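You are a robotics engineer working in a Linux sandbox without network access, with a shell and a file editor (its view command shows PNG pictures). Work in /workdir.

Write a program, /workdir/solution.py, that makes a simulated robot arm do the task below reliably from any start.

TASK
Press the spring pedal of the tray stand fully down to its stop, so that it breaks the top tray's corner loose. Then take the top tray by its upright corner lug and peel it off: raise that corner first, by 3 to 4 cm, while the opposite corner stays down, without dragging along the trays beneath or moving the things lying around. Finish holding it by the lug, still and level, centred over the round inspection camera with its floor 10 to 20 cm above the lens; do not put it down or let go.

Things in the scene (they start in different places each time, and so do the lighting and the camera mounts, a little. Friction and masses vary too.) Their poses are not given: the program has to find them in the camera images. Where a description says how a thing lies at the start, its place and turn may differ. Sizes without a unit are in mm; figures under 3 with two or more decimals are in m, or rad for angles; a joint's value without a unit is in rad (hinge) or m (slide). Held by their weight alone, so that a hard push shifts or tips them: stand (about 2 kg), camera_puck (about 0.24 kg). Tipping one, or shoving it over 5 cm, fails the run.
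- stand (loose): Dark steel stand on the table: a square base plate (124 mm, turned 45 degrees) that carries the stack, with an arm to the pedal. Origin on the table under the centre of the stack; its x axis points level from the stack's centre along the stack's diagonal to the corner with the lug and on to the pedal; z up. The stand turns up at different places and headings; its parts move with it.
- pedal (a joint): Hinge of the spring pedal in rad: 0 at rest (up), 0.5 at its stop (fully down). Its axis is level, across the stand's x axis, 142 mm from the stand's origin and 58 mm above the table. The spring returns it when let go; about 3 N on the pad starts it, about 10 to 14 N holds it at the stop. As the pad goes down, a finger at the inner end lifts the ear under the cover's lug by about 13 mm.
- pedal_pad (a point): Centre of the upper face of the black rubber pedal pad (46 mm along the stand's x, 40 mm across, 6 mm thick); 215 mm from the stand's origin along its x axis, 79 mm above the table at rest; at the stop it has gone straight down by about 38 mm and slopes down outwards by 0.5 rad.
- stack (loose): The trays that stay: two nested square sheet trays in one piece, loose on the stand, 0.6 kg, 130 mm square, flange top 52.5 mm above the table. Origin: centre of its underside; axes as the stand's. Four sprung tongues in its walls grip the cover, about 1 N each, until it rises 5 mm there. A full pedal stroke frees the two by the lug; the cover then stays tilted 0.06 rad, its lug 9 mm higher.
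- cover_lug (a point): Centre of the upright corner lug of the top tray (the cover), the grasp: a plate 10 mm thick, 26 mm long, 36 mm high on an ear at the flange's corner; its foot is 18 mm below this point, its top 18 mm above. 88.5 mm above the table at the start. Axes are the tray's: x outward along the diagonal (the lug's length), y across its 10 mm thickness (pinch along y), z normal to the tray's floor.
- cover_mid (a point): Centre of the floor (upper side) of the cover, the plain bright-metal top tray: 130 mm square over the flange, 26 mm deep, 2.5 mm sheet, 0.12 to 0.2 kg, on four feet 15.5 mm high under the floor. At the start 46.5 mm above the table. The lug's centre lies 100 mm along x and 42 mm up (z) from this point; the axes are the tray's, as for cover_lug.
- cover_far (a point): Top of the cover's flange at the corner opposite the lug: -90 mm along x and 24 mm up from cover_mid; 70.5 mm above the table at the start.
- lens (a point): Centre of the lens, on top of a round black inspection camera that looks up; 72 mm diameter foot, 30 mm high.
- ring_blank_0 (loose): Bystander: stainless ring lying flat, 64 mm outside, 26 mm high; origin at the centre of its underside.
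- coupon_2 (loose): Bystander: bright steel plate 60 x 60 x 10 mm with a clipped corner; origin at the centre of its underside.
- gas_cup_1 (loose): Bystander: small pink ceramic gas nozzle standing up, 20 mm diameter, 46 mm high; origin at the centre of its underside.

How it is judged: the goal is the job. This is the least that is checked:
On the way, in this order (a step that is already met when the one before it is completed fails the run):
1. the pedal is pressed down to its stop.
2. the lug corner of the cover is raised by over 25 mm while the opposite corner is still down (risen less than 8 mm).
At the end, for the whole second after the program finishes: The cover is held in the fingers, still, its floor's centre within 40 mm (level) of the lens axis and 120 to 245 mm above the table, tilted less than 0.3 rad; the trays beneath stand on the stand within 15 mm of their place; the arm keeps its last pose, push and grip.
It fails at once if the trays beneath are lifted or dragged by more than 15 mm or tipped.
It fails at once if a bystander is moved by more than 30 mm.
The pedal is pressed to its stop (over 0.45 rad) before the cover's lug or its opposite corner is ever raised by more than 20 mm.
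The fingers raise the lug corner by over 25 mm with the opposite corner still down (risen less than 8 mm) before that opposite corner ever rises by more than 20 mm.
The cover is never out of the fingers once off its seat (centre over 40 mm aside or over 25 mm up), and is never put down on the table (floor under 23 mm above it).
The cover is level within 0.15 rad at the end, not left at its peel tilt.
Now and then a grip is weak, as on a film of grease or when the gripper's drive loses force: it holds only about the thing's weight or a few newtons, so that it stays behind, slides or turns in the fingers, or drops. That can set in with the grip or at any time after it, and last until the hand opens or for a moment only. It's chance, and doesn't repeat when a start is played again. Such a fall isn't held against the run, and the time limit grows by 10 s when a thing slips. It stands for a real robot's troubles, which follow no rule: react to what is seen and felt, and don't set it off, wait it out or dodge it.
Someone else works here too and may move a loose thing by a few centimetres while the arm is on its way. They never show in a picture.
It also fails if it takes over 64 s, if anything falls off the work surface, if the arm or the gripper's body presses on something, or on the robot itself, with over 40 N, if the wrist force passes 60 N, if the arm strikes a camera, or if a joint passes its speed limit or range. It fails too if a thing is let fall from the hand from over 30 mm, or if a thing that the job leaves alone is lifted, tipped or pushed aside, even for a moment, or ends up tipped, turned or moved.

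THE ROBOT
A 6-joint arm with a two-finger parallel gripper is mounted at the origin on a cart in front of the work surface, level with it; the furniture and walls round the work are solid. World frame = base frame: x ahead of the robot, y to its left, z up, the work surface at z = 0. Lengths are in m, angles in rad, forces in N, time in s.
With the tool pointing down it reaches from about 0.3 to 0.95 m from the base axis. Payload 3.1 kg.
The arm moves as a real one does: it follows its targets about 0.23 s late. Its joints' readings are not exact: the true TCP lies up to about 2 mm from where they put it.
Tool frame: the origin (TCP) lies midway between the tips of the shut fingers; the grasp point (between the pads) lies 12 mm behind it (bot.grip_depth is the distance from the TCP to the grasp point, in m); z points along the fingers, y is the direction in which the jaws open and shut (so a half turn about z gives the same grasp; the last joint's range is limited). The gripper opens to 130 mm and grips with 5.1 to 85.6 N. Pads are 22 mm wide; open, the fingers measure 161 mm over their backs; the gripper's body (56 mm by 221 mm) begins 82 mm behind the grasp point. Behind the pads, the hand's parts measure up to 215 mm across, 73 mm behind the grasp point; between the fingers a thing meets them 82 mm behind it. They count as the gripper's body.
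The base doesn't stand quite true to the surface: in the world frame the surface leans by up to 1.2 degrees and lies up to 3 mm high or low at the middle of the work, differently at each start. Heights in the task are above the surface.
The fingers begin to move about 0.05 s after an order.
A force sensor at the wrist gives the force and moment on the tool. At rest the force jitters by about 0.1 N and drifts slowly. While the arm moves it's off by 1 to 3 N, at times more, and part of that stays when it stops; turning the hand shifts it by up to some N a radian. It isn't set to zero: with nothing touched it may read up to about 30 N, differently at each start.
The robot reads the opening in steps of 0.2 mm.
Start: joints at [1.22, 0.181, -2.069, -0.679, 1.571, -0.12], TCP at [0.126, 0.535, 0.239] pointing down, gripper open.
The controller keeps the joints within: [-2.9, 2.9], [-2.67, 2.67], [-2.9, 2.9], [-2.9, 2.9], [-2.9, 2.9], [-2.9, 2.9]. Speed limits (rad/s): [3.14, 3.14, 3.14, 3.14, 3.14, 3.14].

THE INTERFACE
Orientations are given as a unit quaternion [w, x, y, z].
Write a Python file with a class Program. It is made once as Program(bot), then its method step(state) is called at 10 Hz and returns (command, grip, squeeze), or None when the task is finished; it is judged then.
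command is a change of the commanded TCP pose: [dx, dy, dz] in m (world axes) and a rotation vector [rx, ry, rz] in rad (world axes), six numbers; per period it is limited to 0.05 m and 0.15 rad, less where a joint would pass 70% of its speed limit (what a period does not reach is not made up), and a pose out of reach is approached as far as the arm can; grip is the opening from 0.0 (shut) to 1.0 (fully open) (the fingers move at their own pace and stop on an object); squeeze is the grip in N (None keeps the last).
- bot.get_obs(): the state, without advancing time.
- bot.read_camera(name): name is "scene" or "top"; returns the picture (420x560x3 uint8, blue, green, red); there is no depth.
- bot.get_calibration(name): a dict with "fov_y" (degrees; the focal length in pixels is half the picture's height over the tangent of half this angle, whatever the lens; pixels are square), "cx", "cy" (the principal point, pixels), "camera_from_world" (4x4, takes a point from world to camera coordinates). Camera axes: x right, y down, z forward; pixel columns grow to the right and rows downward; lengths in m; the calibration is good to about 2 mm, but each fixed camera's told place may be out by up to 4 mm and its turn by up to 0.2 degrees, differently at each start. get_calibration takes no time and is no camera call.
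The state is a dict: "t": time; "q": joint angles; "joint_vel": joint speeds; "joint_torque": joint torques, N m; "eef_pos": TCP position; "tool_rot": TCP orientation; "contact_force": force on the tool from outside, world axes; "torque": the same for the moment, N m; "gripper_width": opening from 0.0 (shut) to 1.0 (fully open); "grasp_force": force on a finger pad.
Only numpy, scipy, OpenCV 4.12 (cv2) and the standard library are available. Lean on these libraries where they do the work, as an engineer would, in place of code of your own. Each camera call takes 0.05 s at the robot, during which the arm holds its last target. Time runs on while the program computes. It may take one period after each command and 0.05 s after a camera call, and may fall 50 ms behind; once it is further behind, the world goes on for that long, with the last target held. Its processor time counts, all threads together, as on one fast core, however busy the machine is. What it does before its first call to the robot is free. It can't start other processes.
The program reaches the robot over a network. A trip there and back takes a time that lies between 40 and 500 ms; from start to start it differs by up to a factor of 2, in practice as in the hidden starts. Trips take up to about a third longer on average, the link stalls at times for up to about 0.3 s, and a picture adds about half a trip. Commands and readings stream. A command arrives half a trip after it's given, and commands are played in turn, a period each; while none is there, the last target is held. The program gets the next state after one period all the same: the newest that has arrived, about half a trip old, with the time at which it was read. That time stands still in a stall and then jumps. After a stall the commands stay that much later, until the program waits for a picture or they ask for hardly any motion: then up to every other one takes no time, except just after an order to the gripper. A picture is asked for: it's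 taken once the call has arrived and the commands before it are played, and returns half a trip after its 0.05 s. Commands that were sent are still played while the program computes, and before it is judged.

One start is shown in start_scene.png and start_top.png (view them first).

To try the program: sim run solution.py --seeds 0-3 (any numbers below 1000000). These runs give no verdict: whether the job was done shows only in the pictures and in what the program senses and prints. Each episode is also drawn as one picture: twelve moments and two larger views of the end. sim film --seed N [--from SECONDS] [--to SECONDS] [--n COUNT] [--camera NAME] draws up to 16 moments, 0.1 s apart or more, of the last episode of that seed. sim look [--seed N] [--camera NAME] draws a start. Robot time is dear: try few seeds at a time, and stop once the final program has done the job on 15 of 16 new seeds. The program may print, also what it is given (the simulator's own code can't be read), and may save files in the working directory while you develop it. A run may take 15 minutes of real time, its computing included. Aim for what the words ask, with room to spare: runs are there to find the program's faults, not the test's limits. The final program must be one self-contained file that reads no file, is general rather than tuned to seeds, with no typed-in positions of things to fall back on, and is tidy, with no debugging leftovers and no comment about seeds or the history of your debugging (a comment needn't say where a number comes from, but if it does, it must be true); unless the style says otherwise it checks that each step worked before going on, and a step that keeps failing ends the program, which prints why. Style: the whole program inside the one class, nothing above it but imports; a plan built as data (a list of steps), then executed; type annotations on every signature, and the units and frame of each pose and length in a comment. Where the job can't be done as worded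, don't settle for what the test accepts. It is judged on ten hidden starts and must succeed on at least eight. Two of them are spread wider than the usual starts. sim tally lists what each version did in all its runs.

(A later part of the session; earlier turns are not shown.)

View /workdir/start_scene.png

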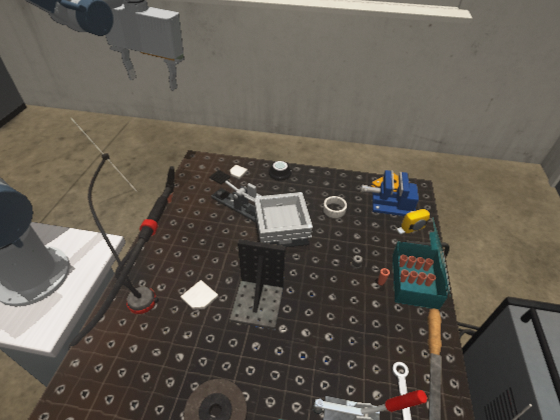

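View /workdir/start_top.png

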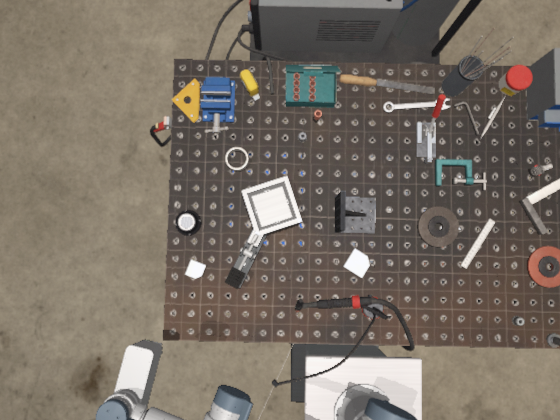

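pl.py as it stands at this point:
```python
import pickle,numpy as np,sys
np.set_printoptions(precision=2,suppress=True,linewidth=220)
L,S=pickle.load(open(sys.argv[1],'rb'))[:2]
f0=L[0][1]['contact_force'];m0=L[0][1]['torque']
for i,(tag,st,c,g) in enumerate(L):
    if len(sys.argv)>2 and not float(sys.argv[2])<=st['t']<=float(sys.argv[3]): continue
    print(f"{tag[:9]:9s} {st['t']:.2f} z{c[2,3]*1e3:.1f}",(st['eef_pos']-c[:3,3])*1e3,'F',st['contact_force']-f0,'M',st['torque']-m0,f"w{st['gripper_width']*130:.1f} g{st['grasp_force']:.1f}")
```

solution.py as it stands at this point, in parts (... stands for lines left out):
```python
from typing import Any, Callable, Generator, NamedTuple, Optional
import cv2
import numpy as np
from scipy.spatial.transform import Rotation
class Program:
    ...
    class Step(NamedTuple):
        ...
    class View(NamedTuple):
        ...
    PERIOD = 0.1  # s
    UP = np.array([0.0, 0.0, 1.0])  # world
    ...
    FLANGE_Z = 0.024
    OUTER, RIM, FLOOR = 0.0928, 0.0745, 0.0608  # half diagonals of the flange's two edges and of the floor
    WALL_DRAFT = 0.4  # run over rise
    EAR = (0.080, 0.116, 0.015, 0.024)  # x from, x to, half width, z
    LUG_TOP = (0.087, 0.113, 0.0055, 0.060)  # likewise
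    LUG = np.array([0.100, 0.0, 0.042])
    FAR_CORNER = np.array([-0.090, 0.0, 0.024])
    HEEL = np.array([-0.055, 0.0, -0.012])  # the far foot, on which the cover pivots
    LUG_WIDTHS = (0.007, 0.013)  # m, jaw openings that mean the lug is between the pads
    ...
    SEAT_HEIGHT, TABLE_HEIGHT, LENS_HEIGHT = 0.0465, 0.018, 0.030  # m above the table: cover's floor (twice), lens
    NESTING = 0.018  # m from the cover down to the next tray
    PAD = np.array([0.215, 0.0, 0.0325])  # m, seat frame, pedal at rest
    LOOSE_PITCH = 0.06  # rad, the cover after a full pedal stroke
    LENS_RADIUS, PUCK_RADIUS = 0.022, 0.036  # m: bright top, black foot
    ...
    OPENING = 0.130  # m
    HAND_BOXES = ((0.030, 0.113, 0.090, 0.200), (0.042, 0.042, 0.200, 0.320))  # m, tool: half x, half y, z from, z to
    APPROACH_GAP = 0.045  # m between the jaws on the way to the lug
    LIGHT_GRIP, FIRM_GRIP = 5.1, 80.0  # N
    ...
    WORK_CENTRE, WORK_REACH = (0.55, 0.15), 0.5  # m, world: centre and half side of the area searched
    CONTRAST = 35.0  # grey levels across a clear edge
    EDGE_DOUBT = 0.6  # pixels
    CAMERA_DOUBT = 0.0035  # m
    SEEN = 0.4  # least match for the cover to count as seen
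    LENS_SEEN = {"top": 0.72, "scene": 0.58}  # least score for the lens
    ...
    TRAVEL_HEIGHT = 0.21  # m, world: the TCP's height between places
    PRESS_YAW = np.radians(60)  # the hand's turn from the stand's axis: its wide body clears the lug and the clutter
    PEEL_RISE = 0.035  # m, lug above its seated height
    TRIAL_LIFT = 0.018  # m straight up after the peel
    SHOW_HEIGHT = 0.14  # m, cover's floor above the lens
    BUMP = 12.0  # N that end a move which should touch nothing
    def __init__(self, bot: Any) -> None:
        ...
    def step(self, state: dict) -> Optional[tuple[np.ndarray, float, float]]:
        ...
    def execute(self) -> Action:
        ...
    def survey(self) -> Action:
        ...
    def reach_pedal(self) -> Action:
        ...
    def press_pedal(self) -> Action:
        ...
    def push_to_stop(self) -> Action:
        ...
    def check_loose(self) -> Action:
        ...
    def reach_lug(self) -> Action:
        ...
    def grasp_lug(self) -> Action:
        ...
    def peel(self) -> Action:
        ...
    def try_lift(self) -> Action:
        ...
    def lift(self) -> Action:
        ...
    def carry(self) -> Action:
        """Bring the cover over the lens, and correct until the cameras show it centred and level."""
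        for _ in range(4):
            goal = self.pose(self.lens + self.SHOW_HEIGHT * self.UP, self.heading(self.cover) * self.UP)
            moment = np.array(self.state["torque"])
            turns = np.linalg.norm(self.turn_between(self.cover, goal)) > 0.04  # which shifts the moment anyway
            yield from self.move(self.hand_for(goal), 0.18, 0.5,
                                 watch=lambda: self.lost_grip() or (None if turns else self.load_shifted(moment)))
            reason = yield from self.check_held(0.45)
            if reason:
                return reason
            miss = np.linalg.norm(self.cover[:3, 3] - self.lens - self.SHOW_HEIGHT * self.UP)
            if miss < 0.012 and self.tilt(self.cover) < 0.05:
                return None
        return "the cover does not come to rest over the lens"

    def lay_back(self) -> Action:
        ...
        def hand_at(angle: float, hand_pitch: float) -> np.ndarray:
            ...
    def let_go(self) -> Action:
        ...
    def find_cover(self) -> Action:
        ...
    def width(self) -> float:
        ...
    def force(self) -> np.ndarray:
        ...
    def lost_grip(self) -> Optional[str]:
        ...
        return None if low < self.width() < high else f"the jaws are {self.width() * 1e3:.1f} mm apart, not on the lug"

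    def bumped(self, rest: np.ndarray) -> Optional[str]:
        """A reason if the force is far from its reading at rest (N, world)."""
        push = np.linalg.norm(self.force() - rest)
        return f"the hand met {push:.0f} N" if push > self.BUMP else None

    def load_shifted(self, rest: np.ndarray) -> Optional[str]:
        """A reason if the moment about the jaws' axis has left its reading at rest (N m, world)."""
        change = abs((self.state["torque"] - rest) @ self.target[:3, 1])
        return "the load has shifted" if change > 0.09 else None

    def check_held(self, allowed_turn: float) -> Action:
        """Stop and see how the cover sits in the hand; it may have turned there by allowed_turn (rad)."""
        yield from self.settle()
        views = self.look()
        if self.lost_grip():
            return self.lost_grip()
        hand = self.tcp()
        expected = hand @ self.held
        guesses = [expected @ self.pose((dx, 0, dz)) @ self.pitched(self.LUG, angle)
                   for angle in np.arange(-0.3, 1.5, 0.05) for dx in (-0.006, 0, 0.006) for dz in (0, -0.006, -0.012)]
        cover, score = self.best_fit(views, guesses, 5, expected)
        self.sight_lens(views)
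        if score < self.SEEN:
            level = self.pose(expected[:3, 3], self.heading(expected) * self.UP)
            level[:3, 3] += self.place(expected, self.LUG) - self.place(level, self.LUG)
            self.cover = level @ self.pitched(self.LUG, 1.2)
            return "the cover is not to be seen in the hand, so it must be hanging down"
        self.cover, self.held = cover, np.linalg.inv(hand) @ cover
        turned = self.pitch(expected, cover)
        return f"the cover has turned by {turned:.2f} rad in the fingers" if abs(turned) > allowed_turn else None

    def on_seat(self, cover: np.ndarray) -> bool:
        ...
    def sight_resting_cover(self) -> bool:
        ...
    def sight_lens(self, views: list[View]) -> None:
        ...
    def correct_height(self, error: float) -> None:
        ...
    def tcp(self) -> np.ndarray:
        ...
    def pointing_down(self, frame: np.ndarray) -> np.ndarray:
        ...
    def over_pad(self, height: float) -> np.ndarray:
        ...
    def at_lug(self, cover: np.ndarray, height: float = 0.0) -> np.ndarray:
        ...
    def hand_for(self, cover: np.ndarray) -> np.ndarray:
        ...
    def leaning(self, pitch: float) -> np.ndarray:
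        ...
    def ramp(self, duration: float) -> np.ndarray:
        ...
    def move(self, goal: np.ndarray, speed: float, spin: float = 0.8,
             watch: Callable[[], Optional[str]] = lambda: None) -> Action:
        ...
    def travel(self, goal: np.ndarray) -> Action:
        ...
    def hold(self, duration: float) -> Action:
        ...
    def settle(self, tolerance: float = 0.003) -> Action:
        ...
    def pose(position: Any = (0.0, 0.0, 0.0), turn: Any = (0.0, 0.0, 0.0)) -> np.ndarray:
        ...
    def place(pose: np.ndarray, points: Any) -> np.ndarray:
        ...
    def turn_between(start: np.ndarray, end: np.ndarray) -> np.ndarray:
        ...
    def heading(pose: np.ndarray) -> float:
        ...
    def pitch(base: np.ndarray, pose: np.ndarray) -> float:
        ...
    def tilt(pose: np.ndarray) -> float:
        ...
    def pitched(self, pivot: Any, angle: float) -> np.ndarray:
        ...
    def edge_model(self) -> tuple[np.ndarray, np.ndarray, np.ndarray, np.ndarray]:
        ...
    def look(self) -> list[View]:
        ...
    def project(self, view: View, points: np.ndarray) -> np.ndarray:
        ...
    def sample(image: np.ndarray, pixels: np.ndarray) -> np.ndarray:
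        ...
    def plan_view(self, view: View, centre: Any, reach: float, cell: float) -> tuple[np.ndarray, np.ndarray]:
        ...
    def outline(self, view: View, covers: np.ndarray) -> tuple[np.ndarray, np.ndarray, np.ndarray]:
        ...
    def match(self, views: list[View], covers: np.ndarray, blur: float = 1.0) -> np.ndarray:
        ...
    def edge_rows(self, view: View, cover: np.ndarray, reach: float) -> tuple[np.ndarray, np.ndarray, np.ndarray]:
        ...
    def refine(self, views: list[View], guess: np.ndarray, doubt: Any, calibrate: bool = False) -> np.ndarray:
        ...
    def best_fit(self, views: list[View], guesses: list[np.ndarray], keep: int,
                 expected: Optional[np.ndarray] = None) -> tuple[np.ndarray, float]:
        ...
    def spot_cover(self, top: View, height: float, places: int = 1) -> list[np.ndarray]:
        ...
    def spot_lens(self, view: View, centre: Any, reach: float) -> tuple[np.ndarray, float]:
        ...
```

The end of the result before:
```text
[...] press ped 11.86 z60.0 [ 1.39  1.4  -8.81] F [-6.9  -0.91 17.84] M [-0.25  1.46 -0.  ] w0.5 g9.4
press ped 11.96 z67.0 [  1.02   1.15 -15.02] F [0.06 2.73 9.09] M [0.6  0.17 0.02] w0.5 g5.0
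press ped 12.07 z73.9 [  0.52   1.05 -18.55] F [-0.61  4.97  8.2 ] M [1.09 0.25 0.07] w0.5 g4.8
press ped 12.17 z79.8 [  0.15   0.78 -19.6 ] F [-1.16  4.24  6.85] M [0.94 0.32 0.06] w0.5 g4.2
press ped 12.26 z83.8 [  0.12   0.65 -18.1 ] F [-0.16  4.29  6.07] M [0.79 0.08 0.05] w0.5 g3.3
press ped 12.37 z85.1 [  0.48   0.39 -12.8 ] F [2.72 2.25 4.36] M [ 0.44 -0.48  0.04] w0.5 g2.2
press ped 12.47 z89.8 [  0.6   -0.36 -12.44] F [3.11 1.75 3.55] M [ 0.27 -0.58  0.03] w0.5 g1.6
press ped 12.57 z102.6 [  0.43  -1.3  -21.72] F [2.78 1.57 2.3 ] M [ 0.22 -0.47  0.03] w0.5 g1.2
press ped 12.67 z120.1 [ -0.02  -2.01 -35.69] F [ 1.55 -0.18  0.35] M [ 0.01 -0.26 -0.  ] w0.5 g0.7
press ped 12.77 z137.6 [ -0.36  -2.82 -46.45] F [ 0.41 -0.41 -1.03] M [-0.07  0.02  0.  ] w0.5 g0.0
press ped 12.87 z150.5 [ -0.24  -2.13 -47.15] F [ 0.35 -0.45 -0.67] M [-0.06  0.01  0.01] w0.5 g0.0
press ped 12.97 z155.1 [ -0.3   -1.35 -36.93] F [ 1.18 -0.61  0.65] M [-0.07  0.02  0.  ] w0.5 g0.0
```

```bash
cd /workdir; python - <<'E'
s=open('solution.py').read()
a=s.index('            moment = np.array(self.state["torque"])');b=s.index('            reason = yield from self.check_held(0.45)')
s=s[:a]+'            yield from self.move(self.hand_for(goal), 0.18, 0.5, watch=self.lost_grip)\n'+s[b:]
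a=s.index('    def load_shifted');b=s.index('    def check_held')
s=s[:a]+s[b:]
open('solution.py','w').write(s)
E
python mkdev.py; sim run dev.py --seeds 4-11
```

```text
seed 4: ran (29.35 s, 1.21 s of it while the program computed)
  peaks (forces smoothed over 0.04 s; joint_speed as a share of its limit): {'wrist_N': 17.61, 'joint_speed': 0.31}
  printed:
    /workdir/data/r5297.pkl
    28.0 s: the cover is held over the lens.
    survey@0.0 Lt0.83/698 reach pedal@0.3 [m0.95 p-0.001 lug0 far0 d0.1] Lt0.83/0 press pedal@3.7 dz2.5 check cover loose@12.9 [m0.97 p0.059 lug9 far-2 d1.2] Lt0.47/3 Ls0.72/3 grasp lug@15.9 peel@19.2 [m0.91 p0.240 lug35 far-10 d0.8] Lt0.81/2 try lift@21.9 [m0.90 p0.236 lug53 far9 d1.3] Lt0.80/0 lift@23.4 [m0.93 p0.020 lug124 far121 d1.6] Lt0.33/40 Ls0.38/55 carry@25.6 [m0.93 p0.010 lug125 far123 d2.2] Lt0.39/60 Ls0.79/2
seed 5: ran (29.53 s, 1.23 s of it while the program computed)
  peaks (forces smoothed over 0.04 s; joint_speed as a share of its limit): {'wrist_N': 22.5, 'joint_speed': 0.31}
  printed:
    /workdir/data/r6300.pkl
    28.1 s: the cover is held over the lens.
    survey@0.0 Lt0.84/637 reach pedal@0.4 [m0.92 p-0.003 lug-0 far0 d0.2] Lt0.84/0 press pedal@3.9 dz1.2 check cover loose@12.4 [m0.92 p0.056 lug9 far-2 d1.6] Lt0.41/3 Ls0.51/4 grasp lug@15.7 peel@19.2 [m0.84 p0.247 lug36 far-10 d1.3] Lt0.36/3 Ls0.65/6 try lift@22.0 [m0.93 p0.252 lug54 far7 d0.3] Lt0.33/48 Ls0.38/42 lift@23.6 [m0.87 p0.002 lug123 far123 d0.9] Lt0.41/7 Ls0.33/57 carry@26.0 [m0.92 p0.007 lug125 far123 d1.6] Lt0.33/56 Ls0.77/2
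seed 6: ran (30.85 s, 1.26 s of it while the program computed)
  peaks (forces smoothed over 0.04 s; joint_speed as a share of its limit): {'wrist_N': 19.59, 'joint_speed': 0.33}
  printed:
    /workdir/data/r6908.pkl
    29.4 s: the cover is held over the lens.
    survey@0.0 Lt0.86/574 reach pedal@0.3 [m0.93 p0.001 lug0 far-0 d0.1] Lt0.86/2 press pedal@4.2 dz2.5 check cover loose@13.2 [m0.95 p0.064 lug10 far-2 d0.4] Lt0.85/2 grasp lug@16.3 peel@19.9 [m0.94 p0.244 lug36 far-10 d1.3] Lt0.86/0 try lift@22.8 [m0.97 p0.242 lug53 far8 d0.4] Lt0.86/0 lift@24.3 [m0.94 p-0.007 lug122 far123 d1.3] Lt0.86/0 carry@26.7 [m0.95 p0.002 lug124 far123 d1.6] Lt0.34/51 Ls0.77/4
seed 7: ran (29.56 s, 1.03 s of it while the program computed)
  peaks (forces smoothed over 0.04 s; joint_speed as a share of its limit): {'wrist_N': 21.88, 'joint_speed': 0.31}
  printed:
    /workdir/data/r8594.pkl
    28.1 s: the cover is held over the lens.
    survey@0.0 Lt0.83/677 reach pedal@0.4 [m0.94 p-0.002 lug-0 far0 d0.1] Lt0.83/0 press pedal@3.6 dz0.8 check cover loose@11.9 [m0.91 p0.054 lug8 far-2 d1.4] Lt0.81/0 grasp lug@15.4 peel@18.8 [m0.82 p0.242 lug35 far-10 d1.6] Lt0.83/0 try lift@21.5 [m0.85 p0.243 lug54 far9 d0.5] Lt0.83/0 lift@23.1 [m0.89 p0.006 lug123 far122 d1.0] Lt0.54/2 Ls0.34/50 carry@25.3 [m0.88 p0.008 lug125 far123 d2.1] Lt0.37/63 Ls0.80/6
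seed 8: ran (30.48 s, 1.4 s of it while the program computed)
  peaks (forces smoothed over 0.04 s; joint_speed as a share of its limit): {'wrist_N': 20.79, 'joint_speed': 0.36}; upsets: ['camera_puck was moved 16 mm at 17.6 s']
  printed:
    /workdir/data/r413.pkl
    29.0 s: the cover is held over the lens.
    survey@0.0 Lt0.83/659 reach pedal@0.4 [m0.93 p-0.002 lug-0 far0 d0.1] Lt0.83/0 press pedal@4.3 dz0.9 check cover loose@12.9 [m0.89 p0.059 lug9 far-2 d1.1] Lt0.52/2 Ls0.65/3 grasp lug@16.2 peel@19.8 [m0.72 p0.238 lug35 far-9 d0.9] Lt0.65/16 Ls0.58/17 try lift@22.7 [m0.67 p0.239 lug54 far9 d0.3] Lt0.64/2 Ls0.54/4 lift@24.3 [m0.96 p0.008 lug124 far122 d1.2] Lt0.61/0 Ls0.34/64 carry@26.7 [m0.94 p0.007 lug124 far123 d1.4] Lt0.31/28 Ls0.80/2
seed 9: ran (30.88 s, 1.3 s of it while the program computed)
  peaks (forces smoothed over 0.04 s; joint_speed as a share of its limit): {'wrist_N': 21.22, 'joint_speed': 0.36}; upsets: ['camera_puck was moved 22 mm at 5.4 s']
  printed:
    /workdir/data/r6502.pkl
    29.4 s: the cover is held over the lens.
    survey@0.0 Lt0.84/601 reach pedal@0.5 [m0.94 p0.003 lug0 far-0 d0.2] Lt0.84/0 press pedal@4.2 dz1.3 check cover loose@13.0 [m0.97 p0.066 lug10 far-3 d1.3] Lt0.35/22 Ls0.67/19 grasp lug@16.2 peel@19.9 [m0.95 p0.247 lug36 far-10 d2.9] Lt0.77/4 try lift@22.8 [m0.96 p0.246 lug54 far8 d0.5] Lt0.78/0 lift@24.5 [m0.98 p-0.007 lug122 far123 d1.7] Lt0.33/43 Ls0.67/2 carry@27.1 [m0.94 p-0.003 lug123 far124 d0.6] Lt0.36/45 Ls0.76/2
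seed 10: ran (30.8 s, 1.27 s of it while the program computed)
  peaks (forces smoothed over 0.04 s; joint_speed as a share of its limit): {'wrist_N': 20.22, 'joint_speed': 0.32}
  printed:
    /workdir/data/r6844.pkl
    29.3 s: the cover is held over the lens.
    survey@0.0 Lt0.86/640 reach pedal@0.4 [m0.91 p0.002 lug0 far-0 d0.1] Lt0.84/0 press pedal@4.4 dz0.0 check cover loose@13.2 [m0.88 p0.059 lug9 far-2 d0.6] Lt0.85/0 grasp lug@16.5 peel@19.9 [m0.74 p0.245 lug35 far-10 d3.3] Lt0.85/0 try lift@22.6 [m0.73 p0.248 lug53 far7 d0.8] Lt0.85/0 lift@24.2 [m0.84 p-0.007 lug124 far125 d1.5] Lt0.82/0 carry@26.8 [m0.89 p0.004 lug125 far124 d2.2] Lt0.32/52 Ls0.80/6
seed 11: ran (30.77 s, 1.47 s of it while the program computed)
  peaks (forces smoothed over 0.04 s; joint_speed as a share of its limit): {'wrist_N': 18.06, 'joint_speed': 0.31}
  printed:
    /workdir/data/r4103.pkl
    29.4 s: the cover is held over the lens.
    survey@0.0 Lt0.83/680 reach pedal@0.4 [m0.90 p-0.007 lug-1 far1 d0.1] Lt0.83/0 press pedal@3.7 dz0.5 check cover loose@13.3 [m0.89 p0.059 lug9 far-2 d3.5] Lt0.78/2 grasp lug@16.6 peel@19.8 [m0.91 p0.242 lug34 far-11 d2.3] Lt0.83/2 try lift@22.6 [m0.89 p0.242 lug52 far7 d0.3] Lt0.83/0 lift@24.2 [m0.90 p0.025 lug127 far122 d1.4] Lt0.57/3 Ls0.37/69 carry@26.6 [m0.89 p0.023 lug126 far121 d1.7] Lt0.35/48 Ls0.72/0
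seed 4 drawn, picture: /workdir/pics/film_21_4.png
seed 5 drawn, picture: /workdir/pics/film_21_5.png
seed 6 drawn, picture: /workdir/pics/film_21_6.png
seed 7 drawn, picture: /workdir/pics/film_21_7.png
seed 8 drawn, picture: /workdir/pics/film_21_8.png
seed 9 drawn, picture: /workdir/pics/film_21_9.png
seed 10 drawn, picture: /workdir/pics/film_21_10.png
seed 11 drawn, picture: /workdir/pics/film_21_11.png
8 run
```

```bash
cd /workdir; python mkdev.py "('peel',0,999,0.0)"; sim run dev.py --seeds 3;  python mkdev.py "('carry',6,999,0.0)"; sim run dev.py --seeds 7; python mkdev.py "('carry',14,4,0.12)"; sim run dev.py --seeds 10
```

```text
seed 3: ran (45.31 s, 2.24 s of it while the program computed)
  peaks (forces smoothed over 0.04 s; joint_speed as a share of its limit): {'wrist_N': 20.58, 'joint_speed': 0.34}; upsets: ['camera_puck was moved 25 mm at 3.1 s']
  printed:
    /workdir/data/r203.pkl
    23.7 s: 'try lift' failed: the cover has turned by 0.12 rad in the fingers
    43.9 s: the cover is held over the lens.
    survey@0.0 Lt0.81/701 reach pedal@0.4 [m0.92 p-0.005 lug-0 far1 d0.1] Lt0.81/25 press pedal@4.0 dz-0.9 check cover loose@12.5 [m0.83 p0.056 lug9 far-2 d2.6] Lt0.81/0 grasp lug@16.0 peel@19.4 [m0.73 p0.237 lug35 far-10 d1.5] Lt0.81/0 try lift@22.1 [m0.62 p0.356 lug53 far-13 d13.4] Lt0.81/0 lay back@23.7 let go@27.0 [m0.84 p0.056 lug9 far-1 d1.3] Lt0.81/0 reach lug@29.1 [m0.84 p0.055 lug9 far-1 d0.1] Lt0.81/0 grasp lug@30.4 peel@33.9 [m0.73 p0.231 lug34 far-9 d1.4] Lt0.81/0 try lift@36.6 [m0.74 p0.227 lug52 far10 d0.4] Lt0.81/0 lift@38.3 [m0.83 p0.032 lug126 far120 d0.8] Lt0.81/0 carry@40.8 [m0.85 p0.030 lug126 far120 d2.0] Lt0.35/47 Ls0.56/0
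seed 3 drawn, picture: /workdir/pics/film_22_3.png
1 run
seed 7: ran (58.38 s, 2.27 s of it while the program computed)
  peaks (forces smoothed over 0.04 s; joint_speed as a share of its limit): {'wrist_N': 21.41, 'joint_speed': 0.31}
  printed:
    /workdir/data/r8594.pkl
    28.3 s: 'carry' failed: the cover is not to be seen in the hand, so it must be hanging down
    56.9 s: the cover is held over the lens.
    survey@0.0 Lt0.83/677 reach pedal@0.4 [m0.94 p-0.002 lug-0 far0 d0.2] Lt0.83/0 press pedal@3.6 dz0.8 check cover loose@12.1 [m0.91 p0.053 lug8 far-2 d1.4] Lt0.81/0 grasp lug@15.5 peel@18.9 [m0.82 p0.246 lug36 far-10 d1.5] Lt0.83/0 try lift@21.6 [m0.85 p0.242 lug53 far8 d0.1] Lt0.83/0 lift@23.2 [m0.88 p0.009 lug123 far122 d0.8] Lt0.54/2 Ls0.34/50 carry@25.5 [m0.27 p0.851 lug123 far-14 d91.1] Lt0.51/2 Ls0.63/3 lay back@28.3 let go@40.5 [m0.91 p0.054 lug9 far-2 d1.3] Lt0.81/3 reach lug@42.5 [m0.91 p0.055 lug9 far-2 d0.0] Lt0.82/0 grasp lug@44.1 peel@47.4 [m0.82 p0.245 lug35 far-10 d1.6] Lt0.83/0 try lift@50.2 [m0.85 p0.238 lug53 far9 d0.2] Lt0.83/0 lift@51.8 [m0.87 p0.013 lug124 far122 d0.6] Lt0.54/2 Ls0.34/51 carry@54.1 [m0.88 p0.002 lug124 far124 d1.8] Lt0.37/63 Ls0.80/6
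seed 7 drawn, picture: /workdir/pics/film_23_7.png
1 run
seed 10: ran (55.26 s, 4.62 s of it while the program computed)
  peaks (forces smoothed over 0.04 s; joint_speed as a share of its limit): {'wrist_N': 18.86, 'joint_speed': 0.48}
  printed:
    /workdir/data/r6844.pkl
    29.7 s: 'carry' failed: the jaws are 0.5 mm apart, not on the lug
    30.0 s: 'lay back' failed: the jaws are 0.5 mm apart, not on the lug
    35.0 s: 'reach lug' failed: the cover is not to be seen
    53.8 s: the cover is held over the lens.
    survey@0.0 Lt0.86/640 reach pedal@0.4 [m0.91 p0.001 lug0 far-0 d0.1] Lt0.84/0 press pedal@4.2 dz1.6 check cover loose@13.5 [m0.89 p0.062 lug9 far-2 d0.7] Lt0.85/0 grasp lug@16.8 peel@20.4 [m0.72 p0.240 lug34 far-11 d3.9] Lt0.85/0 try lift@23.1 [m0.73 p0.245 lug53 far8 d0.6] Lt0.85/0 lift@24.8 [m0.84 p-0.006 lug123 far124 d1.2] Lt0.83/0 carry@27.2 lay back@29.7 let go@30.0 [m0.63 p0.065 lug-3 far-15 d9.1] Lt0.31/62 Ls0.43/12 reach lug@32.0 [m0.00 p-0.001 lug-18 far-18 d9.4] Lt0.28/34 Ls0.46/12 find cover@35.0 [m0.81 p-0.237 lug-39 far6] reach lug@38.6 [m0.80 p-0.231 lug-38 far6 d0.2] Lt0.31/62 Ls0.43/12 grasp lug@44.4 peel@47.9 try lift@47.9 [m0.75 p-0.226 lug-20 far23 d1.9] Lt0.30/65 Ls0.67/12 lift@49.4 [m0.86 p-0.003 lug123 far124 d1.3] Lt0.30/41 Ls0.79/2 carry@52.4 [m0.87 p-0.005 lug123 far124 d1.1] Lt0.32/55 Ls0.80/0
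seed 10 drawn, picture: /workdir/pics/film_24_10.png
1 run
```

```bash
cd /workdir; sim film --seed 7 --from 27 --to 43 --n 16; sim film --seed 10 --from 28 --to 55 --n 16; python pl.py data/r8594.pkl 25.5 41 | awk 'NR%2' | cut -c1-130
```

```text
picture: /workdir/pics/part_0_7.png
picture: /workdir/pics/part_1_10.png
carry     25.65 z203.5 [ 0.32 -1.29 -0.08] F [-0.24 -0.59 -1.59] M [ 0.02  0.15 -0.07] w9.6 g79.9
carry     25.85 z203.5 [  2.7  -10.76  -0.09] F [-0.04 -0.7  -1.79] M [ 0.01  0.14 -0.07] w9.6 g79.9
carry     26.05 z203.5 [  6.36 -25.06   0.11] F [ 0.05 -1.2  -1.78] M [-0.03  0.14 -0.07] w9.6 g79.9
carry     26.25 z203.6 [ 10.9  -36.35   0.59] F [ 1.05 -2.9  -2.08] M [-0.26 -0.14 -0.07] w10.0 g5.1
carry     26.45 z203.6 [ 11.46 -41.53   0.27] F [-1.01  0.34 -1.06] M [-0.1   0.03 -0.07] w10.0 g5.2
carry     26.65 z203.7 [ 14.03 -47.33   0.05] F [ 0.49 -0.78  0.15] M [-0.08  0.05 -0.07] w10.0 g5.1
carry     26.85 z203.7 [ 12.26 -45.12  -0.26] F [-0.48 -0.01 -1.33] M [-0.01  0.06 -0.08] w10.0 g5.1
carry     27.05 z203.7 [ 11.11 -40.37  -0.16] F [ 0.1  -0.78 -2.05] M [ 0.01  0.06 -0.08] w10.0 g5.1
carry     27.25 z203.8 [  8.99 -31.76  -0.14] F [ 0.2  -0.16 -1.96] M [ 0.03  0.07 -0.07] w10.0 g5.1
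carry     27.45 z203.8 [  5.62 -19.68  -0.11] F [-0.18 -0.22 -2.09] M [ 0.04  0.07 -0.08] w10.0 g5.1
carry     27.65 z203.8 [ 1.92 -6.82 -0.1 ] F [-0.4  -0.47 -2.37] M [ 0.04  0.08 -0.08] w10.0 g5.1
carry     27.85 z203.8 [ 0.38 -1.42 -0.07] F [-0.11 -0.67 -1.62] M [ 0.02  0.07 -0.08] w10.0 g5.1
lay back  28.51 z203.8 [-0.03 -0.01 -0.05] F [-0.1  -0.81 -1.65] M [ 0.    0.07 -0.07] w10.0 g5.1
lay back  28.71 z203.8 [-0.06  0.01 -0.06] F [-0.25 -0.73 -1.64] M [ 0.    0.06 -0.08] w10.0 g5.1
lay back  28.91 z209.0 [-0.07 -0.01 -5.34] F [-0.29 -0.66 -1.81] M [-0.    0.07 -0.07] w10.0 g5.1
lay back  29.10 z223.1 [ -0.29  -0.26 -18.6 ] F [-0.03 -0.49 -2.41] M [-0.    0.07 -0.08] w10.0 g5.1
lay back  29.31 z241.6 [ -0.04   0.02 -25.35] F [-0.15 -0.49 -1.9 ] M [ 0.01  0.06 -0.08] w10.0 g5.1
lay back  29.51 z258.6 [  0.09   0.15 -25.34] F [ 0.03 -0.22 -1.71] M [ 0.    0.07 -0.08] w10.0 g5.1
lay back  29.71 z268.7 [  0.12   0.19 -17.97] F [-0.   -0.85 -1.97] M [ 0.    0.07 -0.08] w10.0 g5.1
lay back  29.91 z270.0 [-0.19  0.51 -6.46] F [-0.04 -0.79 -1.97] M [-0.01  0.06 -0.08] w10.0 g5.1
lay back  30.11 z270.0 [-2.38  3.16 -1.44] F [-0.45 -0.33 -1.88] M [ 0.01  0.07 -0.08] w10.0 g5.1
lay back  30.31 z270.0 [-5.54  7.6  -0.13] F [-0.58 -0.49 -1.78] M [ 0.01  0.08 -0.07] w10.0 g5.1
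lay back  30.51 z270.0 [-7.22 11.77  1.36] F [-0.08 -0.1  -1.32] M [ 0.04  0.05 -0.07] w10.0 g5.1
lay back  30.71 z270.0 [-10.19  14.43   0.13] F [-0.27 -0.47 -1.97] M [ 0.02  0.08 -0.08] w10.0 g5.1
lay back  30.91 z270.0 [-12.54  17.79   0.02] F [-0.2  -0.38 -2.01] M [ 0.02  0.08 -0.07] w10.0 g5.1
lay back  31.11 z270.0 [-14.65  20.8   -0.02] F [-0.05 -0.79 -1.91] M [ 0.01  0.07 -0.07] w10.0 g5.1
lay back  31.31 z270.0 [-16.44  23.38  -0.03] F [-0.72  0.1  -1.58] M [ 0.02  0.08 -0.07] w10.0 g5.1
lay back  31.51 z270.0 [-17.84  25.42  -0.04] F [-0.24 -0.42 -1.85] M [-0.    0.08 -0.07] w10.0 g5.1
lay back  31.71 z270.0 [-18.85  26.9   -0.04] F [-0.2  -0.34 -1.99] M [-0.    0.07 -0.07] w10.0 g5.1
lay back  31.91 z270.0 [-19.44  27.77  -0.05] F [-0.32  0.06 -2.09] M [-0.01  0.07 -0.08] w10.0 g5.1
lay back  32.11 z270.0 [-19.62  28.03  -0.05] F [-0.92 -0.4  -1.32] M [-0.02  0.07 -0.07] w10.0 g5.1
lay back  32.31 z270.0 [-19.35  27.65  -0.06] F [-0.5   0.3  -1.97] M [-0.    0.07 -0.07] w10.0 g5.1
lay back  32.51 z270.0 [-18.64  26.65  -0.05] F [-0.68 -0.1  -2.14] M [-0.02  0.07 -0.08] w10.0 g5.1
lay back  32.71 z270.0 [-17.79  24.92   0.16] F [-0.56 -0.12 -1.92] M [-0.02  0.07 -0.07] w10.0 g5.1
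lay back  32.91 z270.0 [-17.29  22.34  -0.12] F [-0.81 -0.74 -2.1 ] M [-0.05  0.11 -0.08] w10.0 g5.1
lay back  33.11 z270.0 [-14.83  19.96  -0.2 ] F [ 0.06 -0.31 -1.57] M [-0.03  0.07 -0.08] w10.0 g5.1
lay back  33.31 z270.0 [-12.06  17.08  -0.02] F [ 0.09 -0.91 -2.16] M [-0.04  0.06 -0.08] w10.0 g5.1
lay back  33.51 z270.0 [-9.26 13.72  0.2 ] F [ 0.32 -0.74 -1.91] M [-0.04  0.08 -0.07] w10.0 g5.1
lay back  33.71 z270.0 [-6.62  9.89  0.17] F [-0.36 -0.56 -2.12] M [-0.03  0.07 -0.07] w10.0 g5.1
lay back  33.91 z270.0 [-3.98  5.8   0.02] F [-0.26 -0.54 -2.03] M [-0.04  0.06 -0.08] w10.0 g5.1
lay back  34.11 z270.0 [-1.4   2.   -0.04] F [-0.5  -0.41 -1.5 ] M [-0.04  0.07 -0.07] w10.0 g5.1
lay back  34.31 z270.0 [-0.34  0.47 -0.04] F [-0.28 -0.51 -2.06] M [-0.04  0.08 -0.08] w10.0 g5.1
lay back  34.51 z267.7 [-0.14  0.16  2.21] F [-0.21 -0.39 -1.83] M [-0.03  0.08 -0.07] w10.0 g5.1
lay back  34.71 z261.4 [0.07 0.14 7.67] F [-0.57 -0.44 -2.2 ] M [-0.05  0.12 -0.08] w10.0 g5.1
lay back  34.91 z252.4 [ 0.6   0.24 12.42] F [-0.1  -0.62 -1.73] M [-0.04  0.09 -0.08] w10.0 g5.1
lay back  35.11 z242.9 [ 0.18  0.1  13.59] F [-0.23 -0.72 -1.32] M [-0.03  0.07 -0.07] w10.0 g5.1
lay back  35.31 z235.0 [ 0.01  0.05 12.15] F [-0.56 -0.67 -1.52] M [-0.03  0.07 -0.08] w10.0 g5.1
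lay back  35.51 z230.6 [-0.03  0.02  8.1 ] F [-0.59 -0.67 -1.82] M [-0.04  0.07 -0.08] w10.0 g5.1
lay back  35.71 z229.9 [ 0.16 -0.07  2.89] F [-0.59 -0.59 -1.99] M [-0.03  0.08 -0.07] w10.0 g5.1
lay back  35.91 z229.4 [ 1.91 -0.74  1.17] F [-0.34 -0.76 -1.79] M [-0.03  0.07 -0.08] w10.0 g5.1
lay back  36.11 z228.2 [ 4.65 -2.24  1.21] F [-0.15 -0.59 -1.57] M [-0.02  0.07 -0.07] w10.0 g5.1
lay back  36.30 z226.3 [ 7.16 -3.23  0.86] F [-0.17 -0.76 -1.6 ] M [-0.04  0.07 -0.08] w10.0 g5.1
lay back  36.51 z223.5 [ 9.17 -3.47  2.77] F [-0.24 -0.51 -1.45] M [-0.04  0.05 -0.08] w10.0 g5.1
lay back  36.70 z219.8 [11.38 -4.06  4.79] F [-0.16 -0.6  -1.98] M [-0.04  0.06 -0.08] w10.0 g5.1
lay back  36.91 z215.0 [12.76 -4.52  6.41] F [-0.26 -0.26 -1.52] M [-0.04  0.05 -0.08] w10.0 g5.1
lay back  37.11 z208.9 [14.04 -4.99  8.16] F [ 0.3  -0.91 -1.77] M [-0.03  0.06 -0.08] w10.0 g5.1
lay back  37.31 z201.6 [14.84 -5.29  9.96] F [-0.41 -0.39 -1.66] M [-0.05  0.04 -0.08] w10.0 g5.1
lay back  37.51 z193.0 [15.43 -5.67 11.97] F [ 0.13 -0.18 -1.06] M [-0.02 -0.11 -0.06] w10.0 g5.1
lay back  37.71 z183.3 [15.47 -6.05 14.33] F [ 0.23 -0.58 -0.83] M [-0.11 -0.13 -0.08] w10.0 g5.1
lay back  37.91 z172.6 [14.66 -5.4  16.45] F [-0.51 -0.49  0.68] M [-0.1  -0.   -0.08] w10.0 g5.1
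lay back  38.11 z159.8 [10.92 -4.06 17.99] F [-0.67 -0.24  0.21] M [-0.09 -0.02 -0.08] w10.0 g5.1
lay back  38.31 z147.5 [ 7.29 -2.77 18.22] F [-0.69 -0.03  0.28] M [-0.06 -0.04 -0.07] w10.0 g5.1
lay back  38.51 z136.7 [ 6.03 -2.38 16.37] F [-0.22 -0.38 -1.07] M [-0.08 -0.12 -0.08] w10.0 g5.1
lay back  38.71 z127.5 [ 5.56 -2.23 14.13] F [ 0.39 -0.73 -0.36] M [-0.12 -0.18 -0.09] w10.0 g5.1
lay back  38.91 z119.4 [ 5.53 -1.18 12.44] F [-1.92  0.12  1.3 ] M [-0.04  0.34 -0.13] w10.0 g5.1
lay back  39.11 z111.6 [ 6.46 -1.78 11.77] F [-2.37  0.57  1.92] M [ 0.07  0.43 -0.07] w10.0 g5.1
lay back  39.31 z104.6 [ 5.79 -1.91 10.61] F [-2.47  0.34  1.47] M [ 0.07  0.34 -0.06] w10.0 g5.1
lay back  39.51 z98.7 [ 4.59 -1.7   9.08] F [-2.31 -0.04  0.48] M [ 0.05  0.29 -0.06] w10.0 g5.1
lay back  39.71 z94.1 [ 3.39 -1.31  7.3 ] F [-2.29 -0.25  1.15] M [ 0.07  0.25 -0.05] w10.0 g5.1
lay back  39.91 z91.0 [ 2.28 -0.89  5.3 ] F [-2.25 -0.18  0.62] M [ 0.07  0.23 -0.04] w10.0 g5.1
lay back  40.11 z89.4 [ 1.26 -0.5   3.12] F [-1.71 -0.09  0.4 ] M [ 0.07  0.21 -0.04] w10.0 g5.1
lay back  40.31 z89.2 [ 0.5  -0.12  1.14] F [-2.29 -0.23  1.88] M [-0.01  0.31 -0.03] w10.0 g5.1
lay back  40.51 z89.2 [0.29 0.12 0.51] F [-2.48 -0.34  3.34] M [-0.04  0.41 -0.07] w10.0 g5.1
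let go    40.71 z89.2 [ 0.56 -1.15 -0.14] F [-0.78 -0.08 -0.07] M [-0.02 -0.02 -0.07] w22.0 g0.0
let go    40.91 z89.2 [ 0.38 -0.9  -0.26] F [-0.16 -0.97 -0.36] M [-0.09 -0.06 -0.08] w44.6 g0.0
```

View /workdir/pics/part_0_7.png

View /workdir/pics/part_1_10.png

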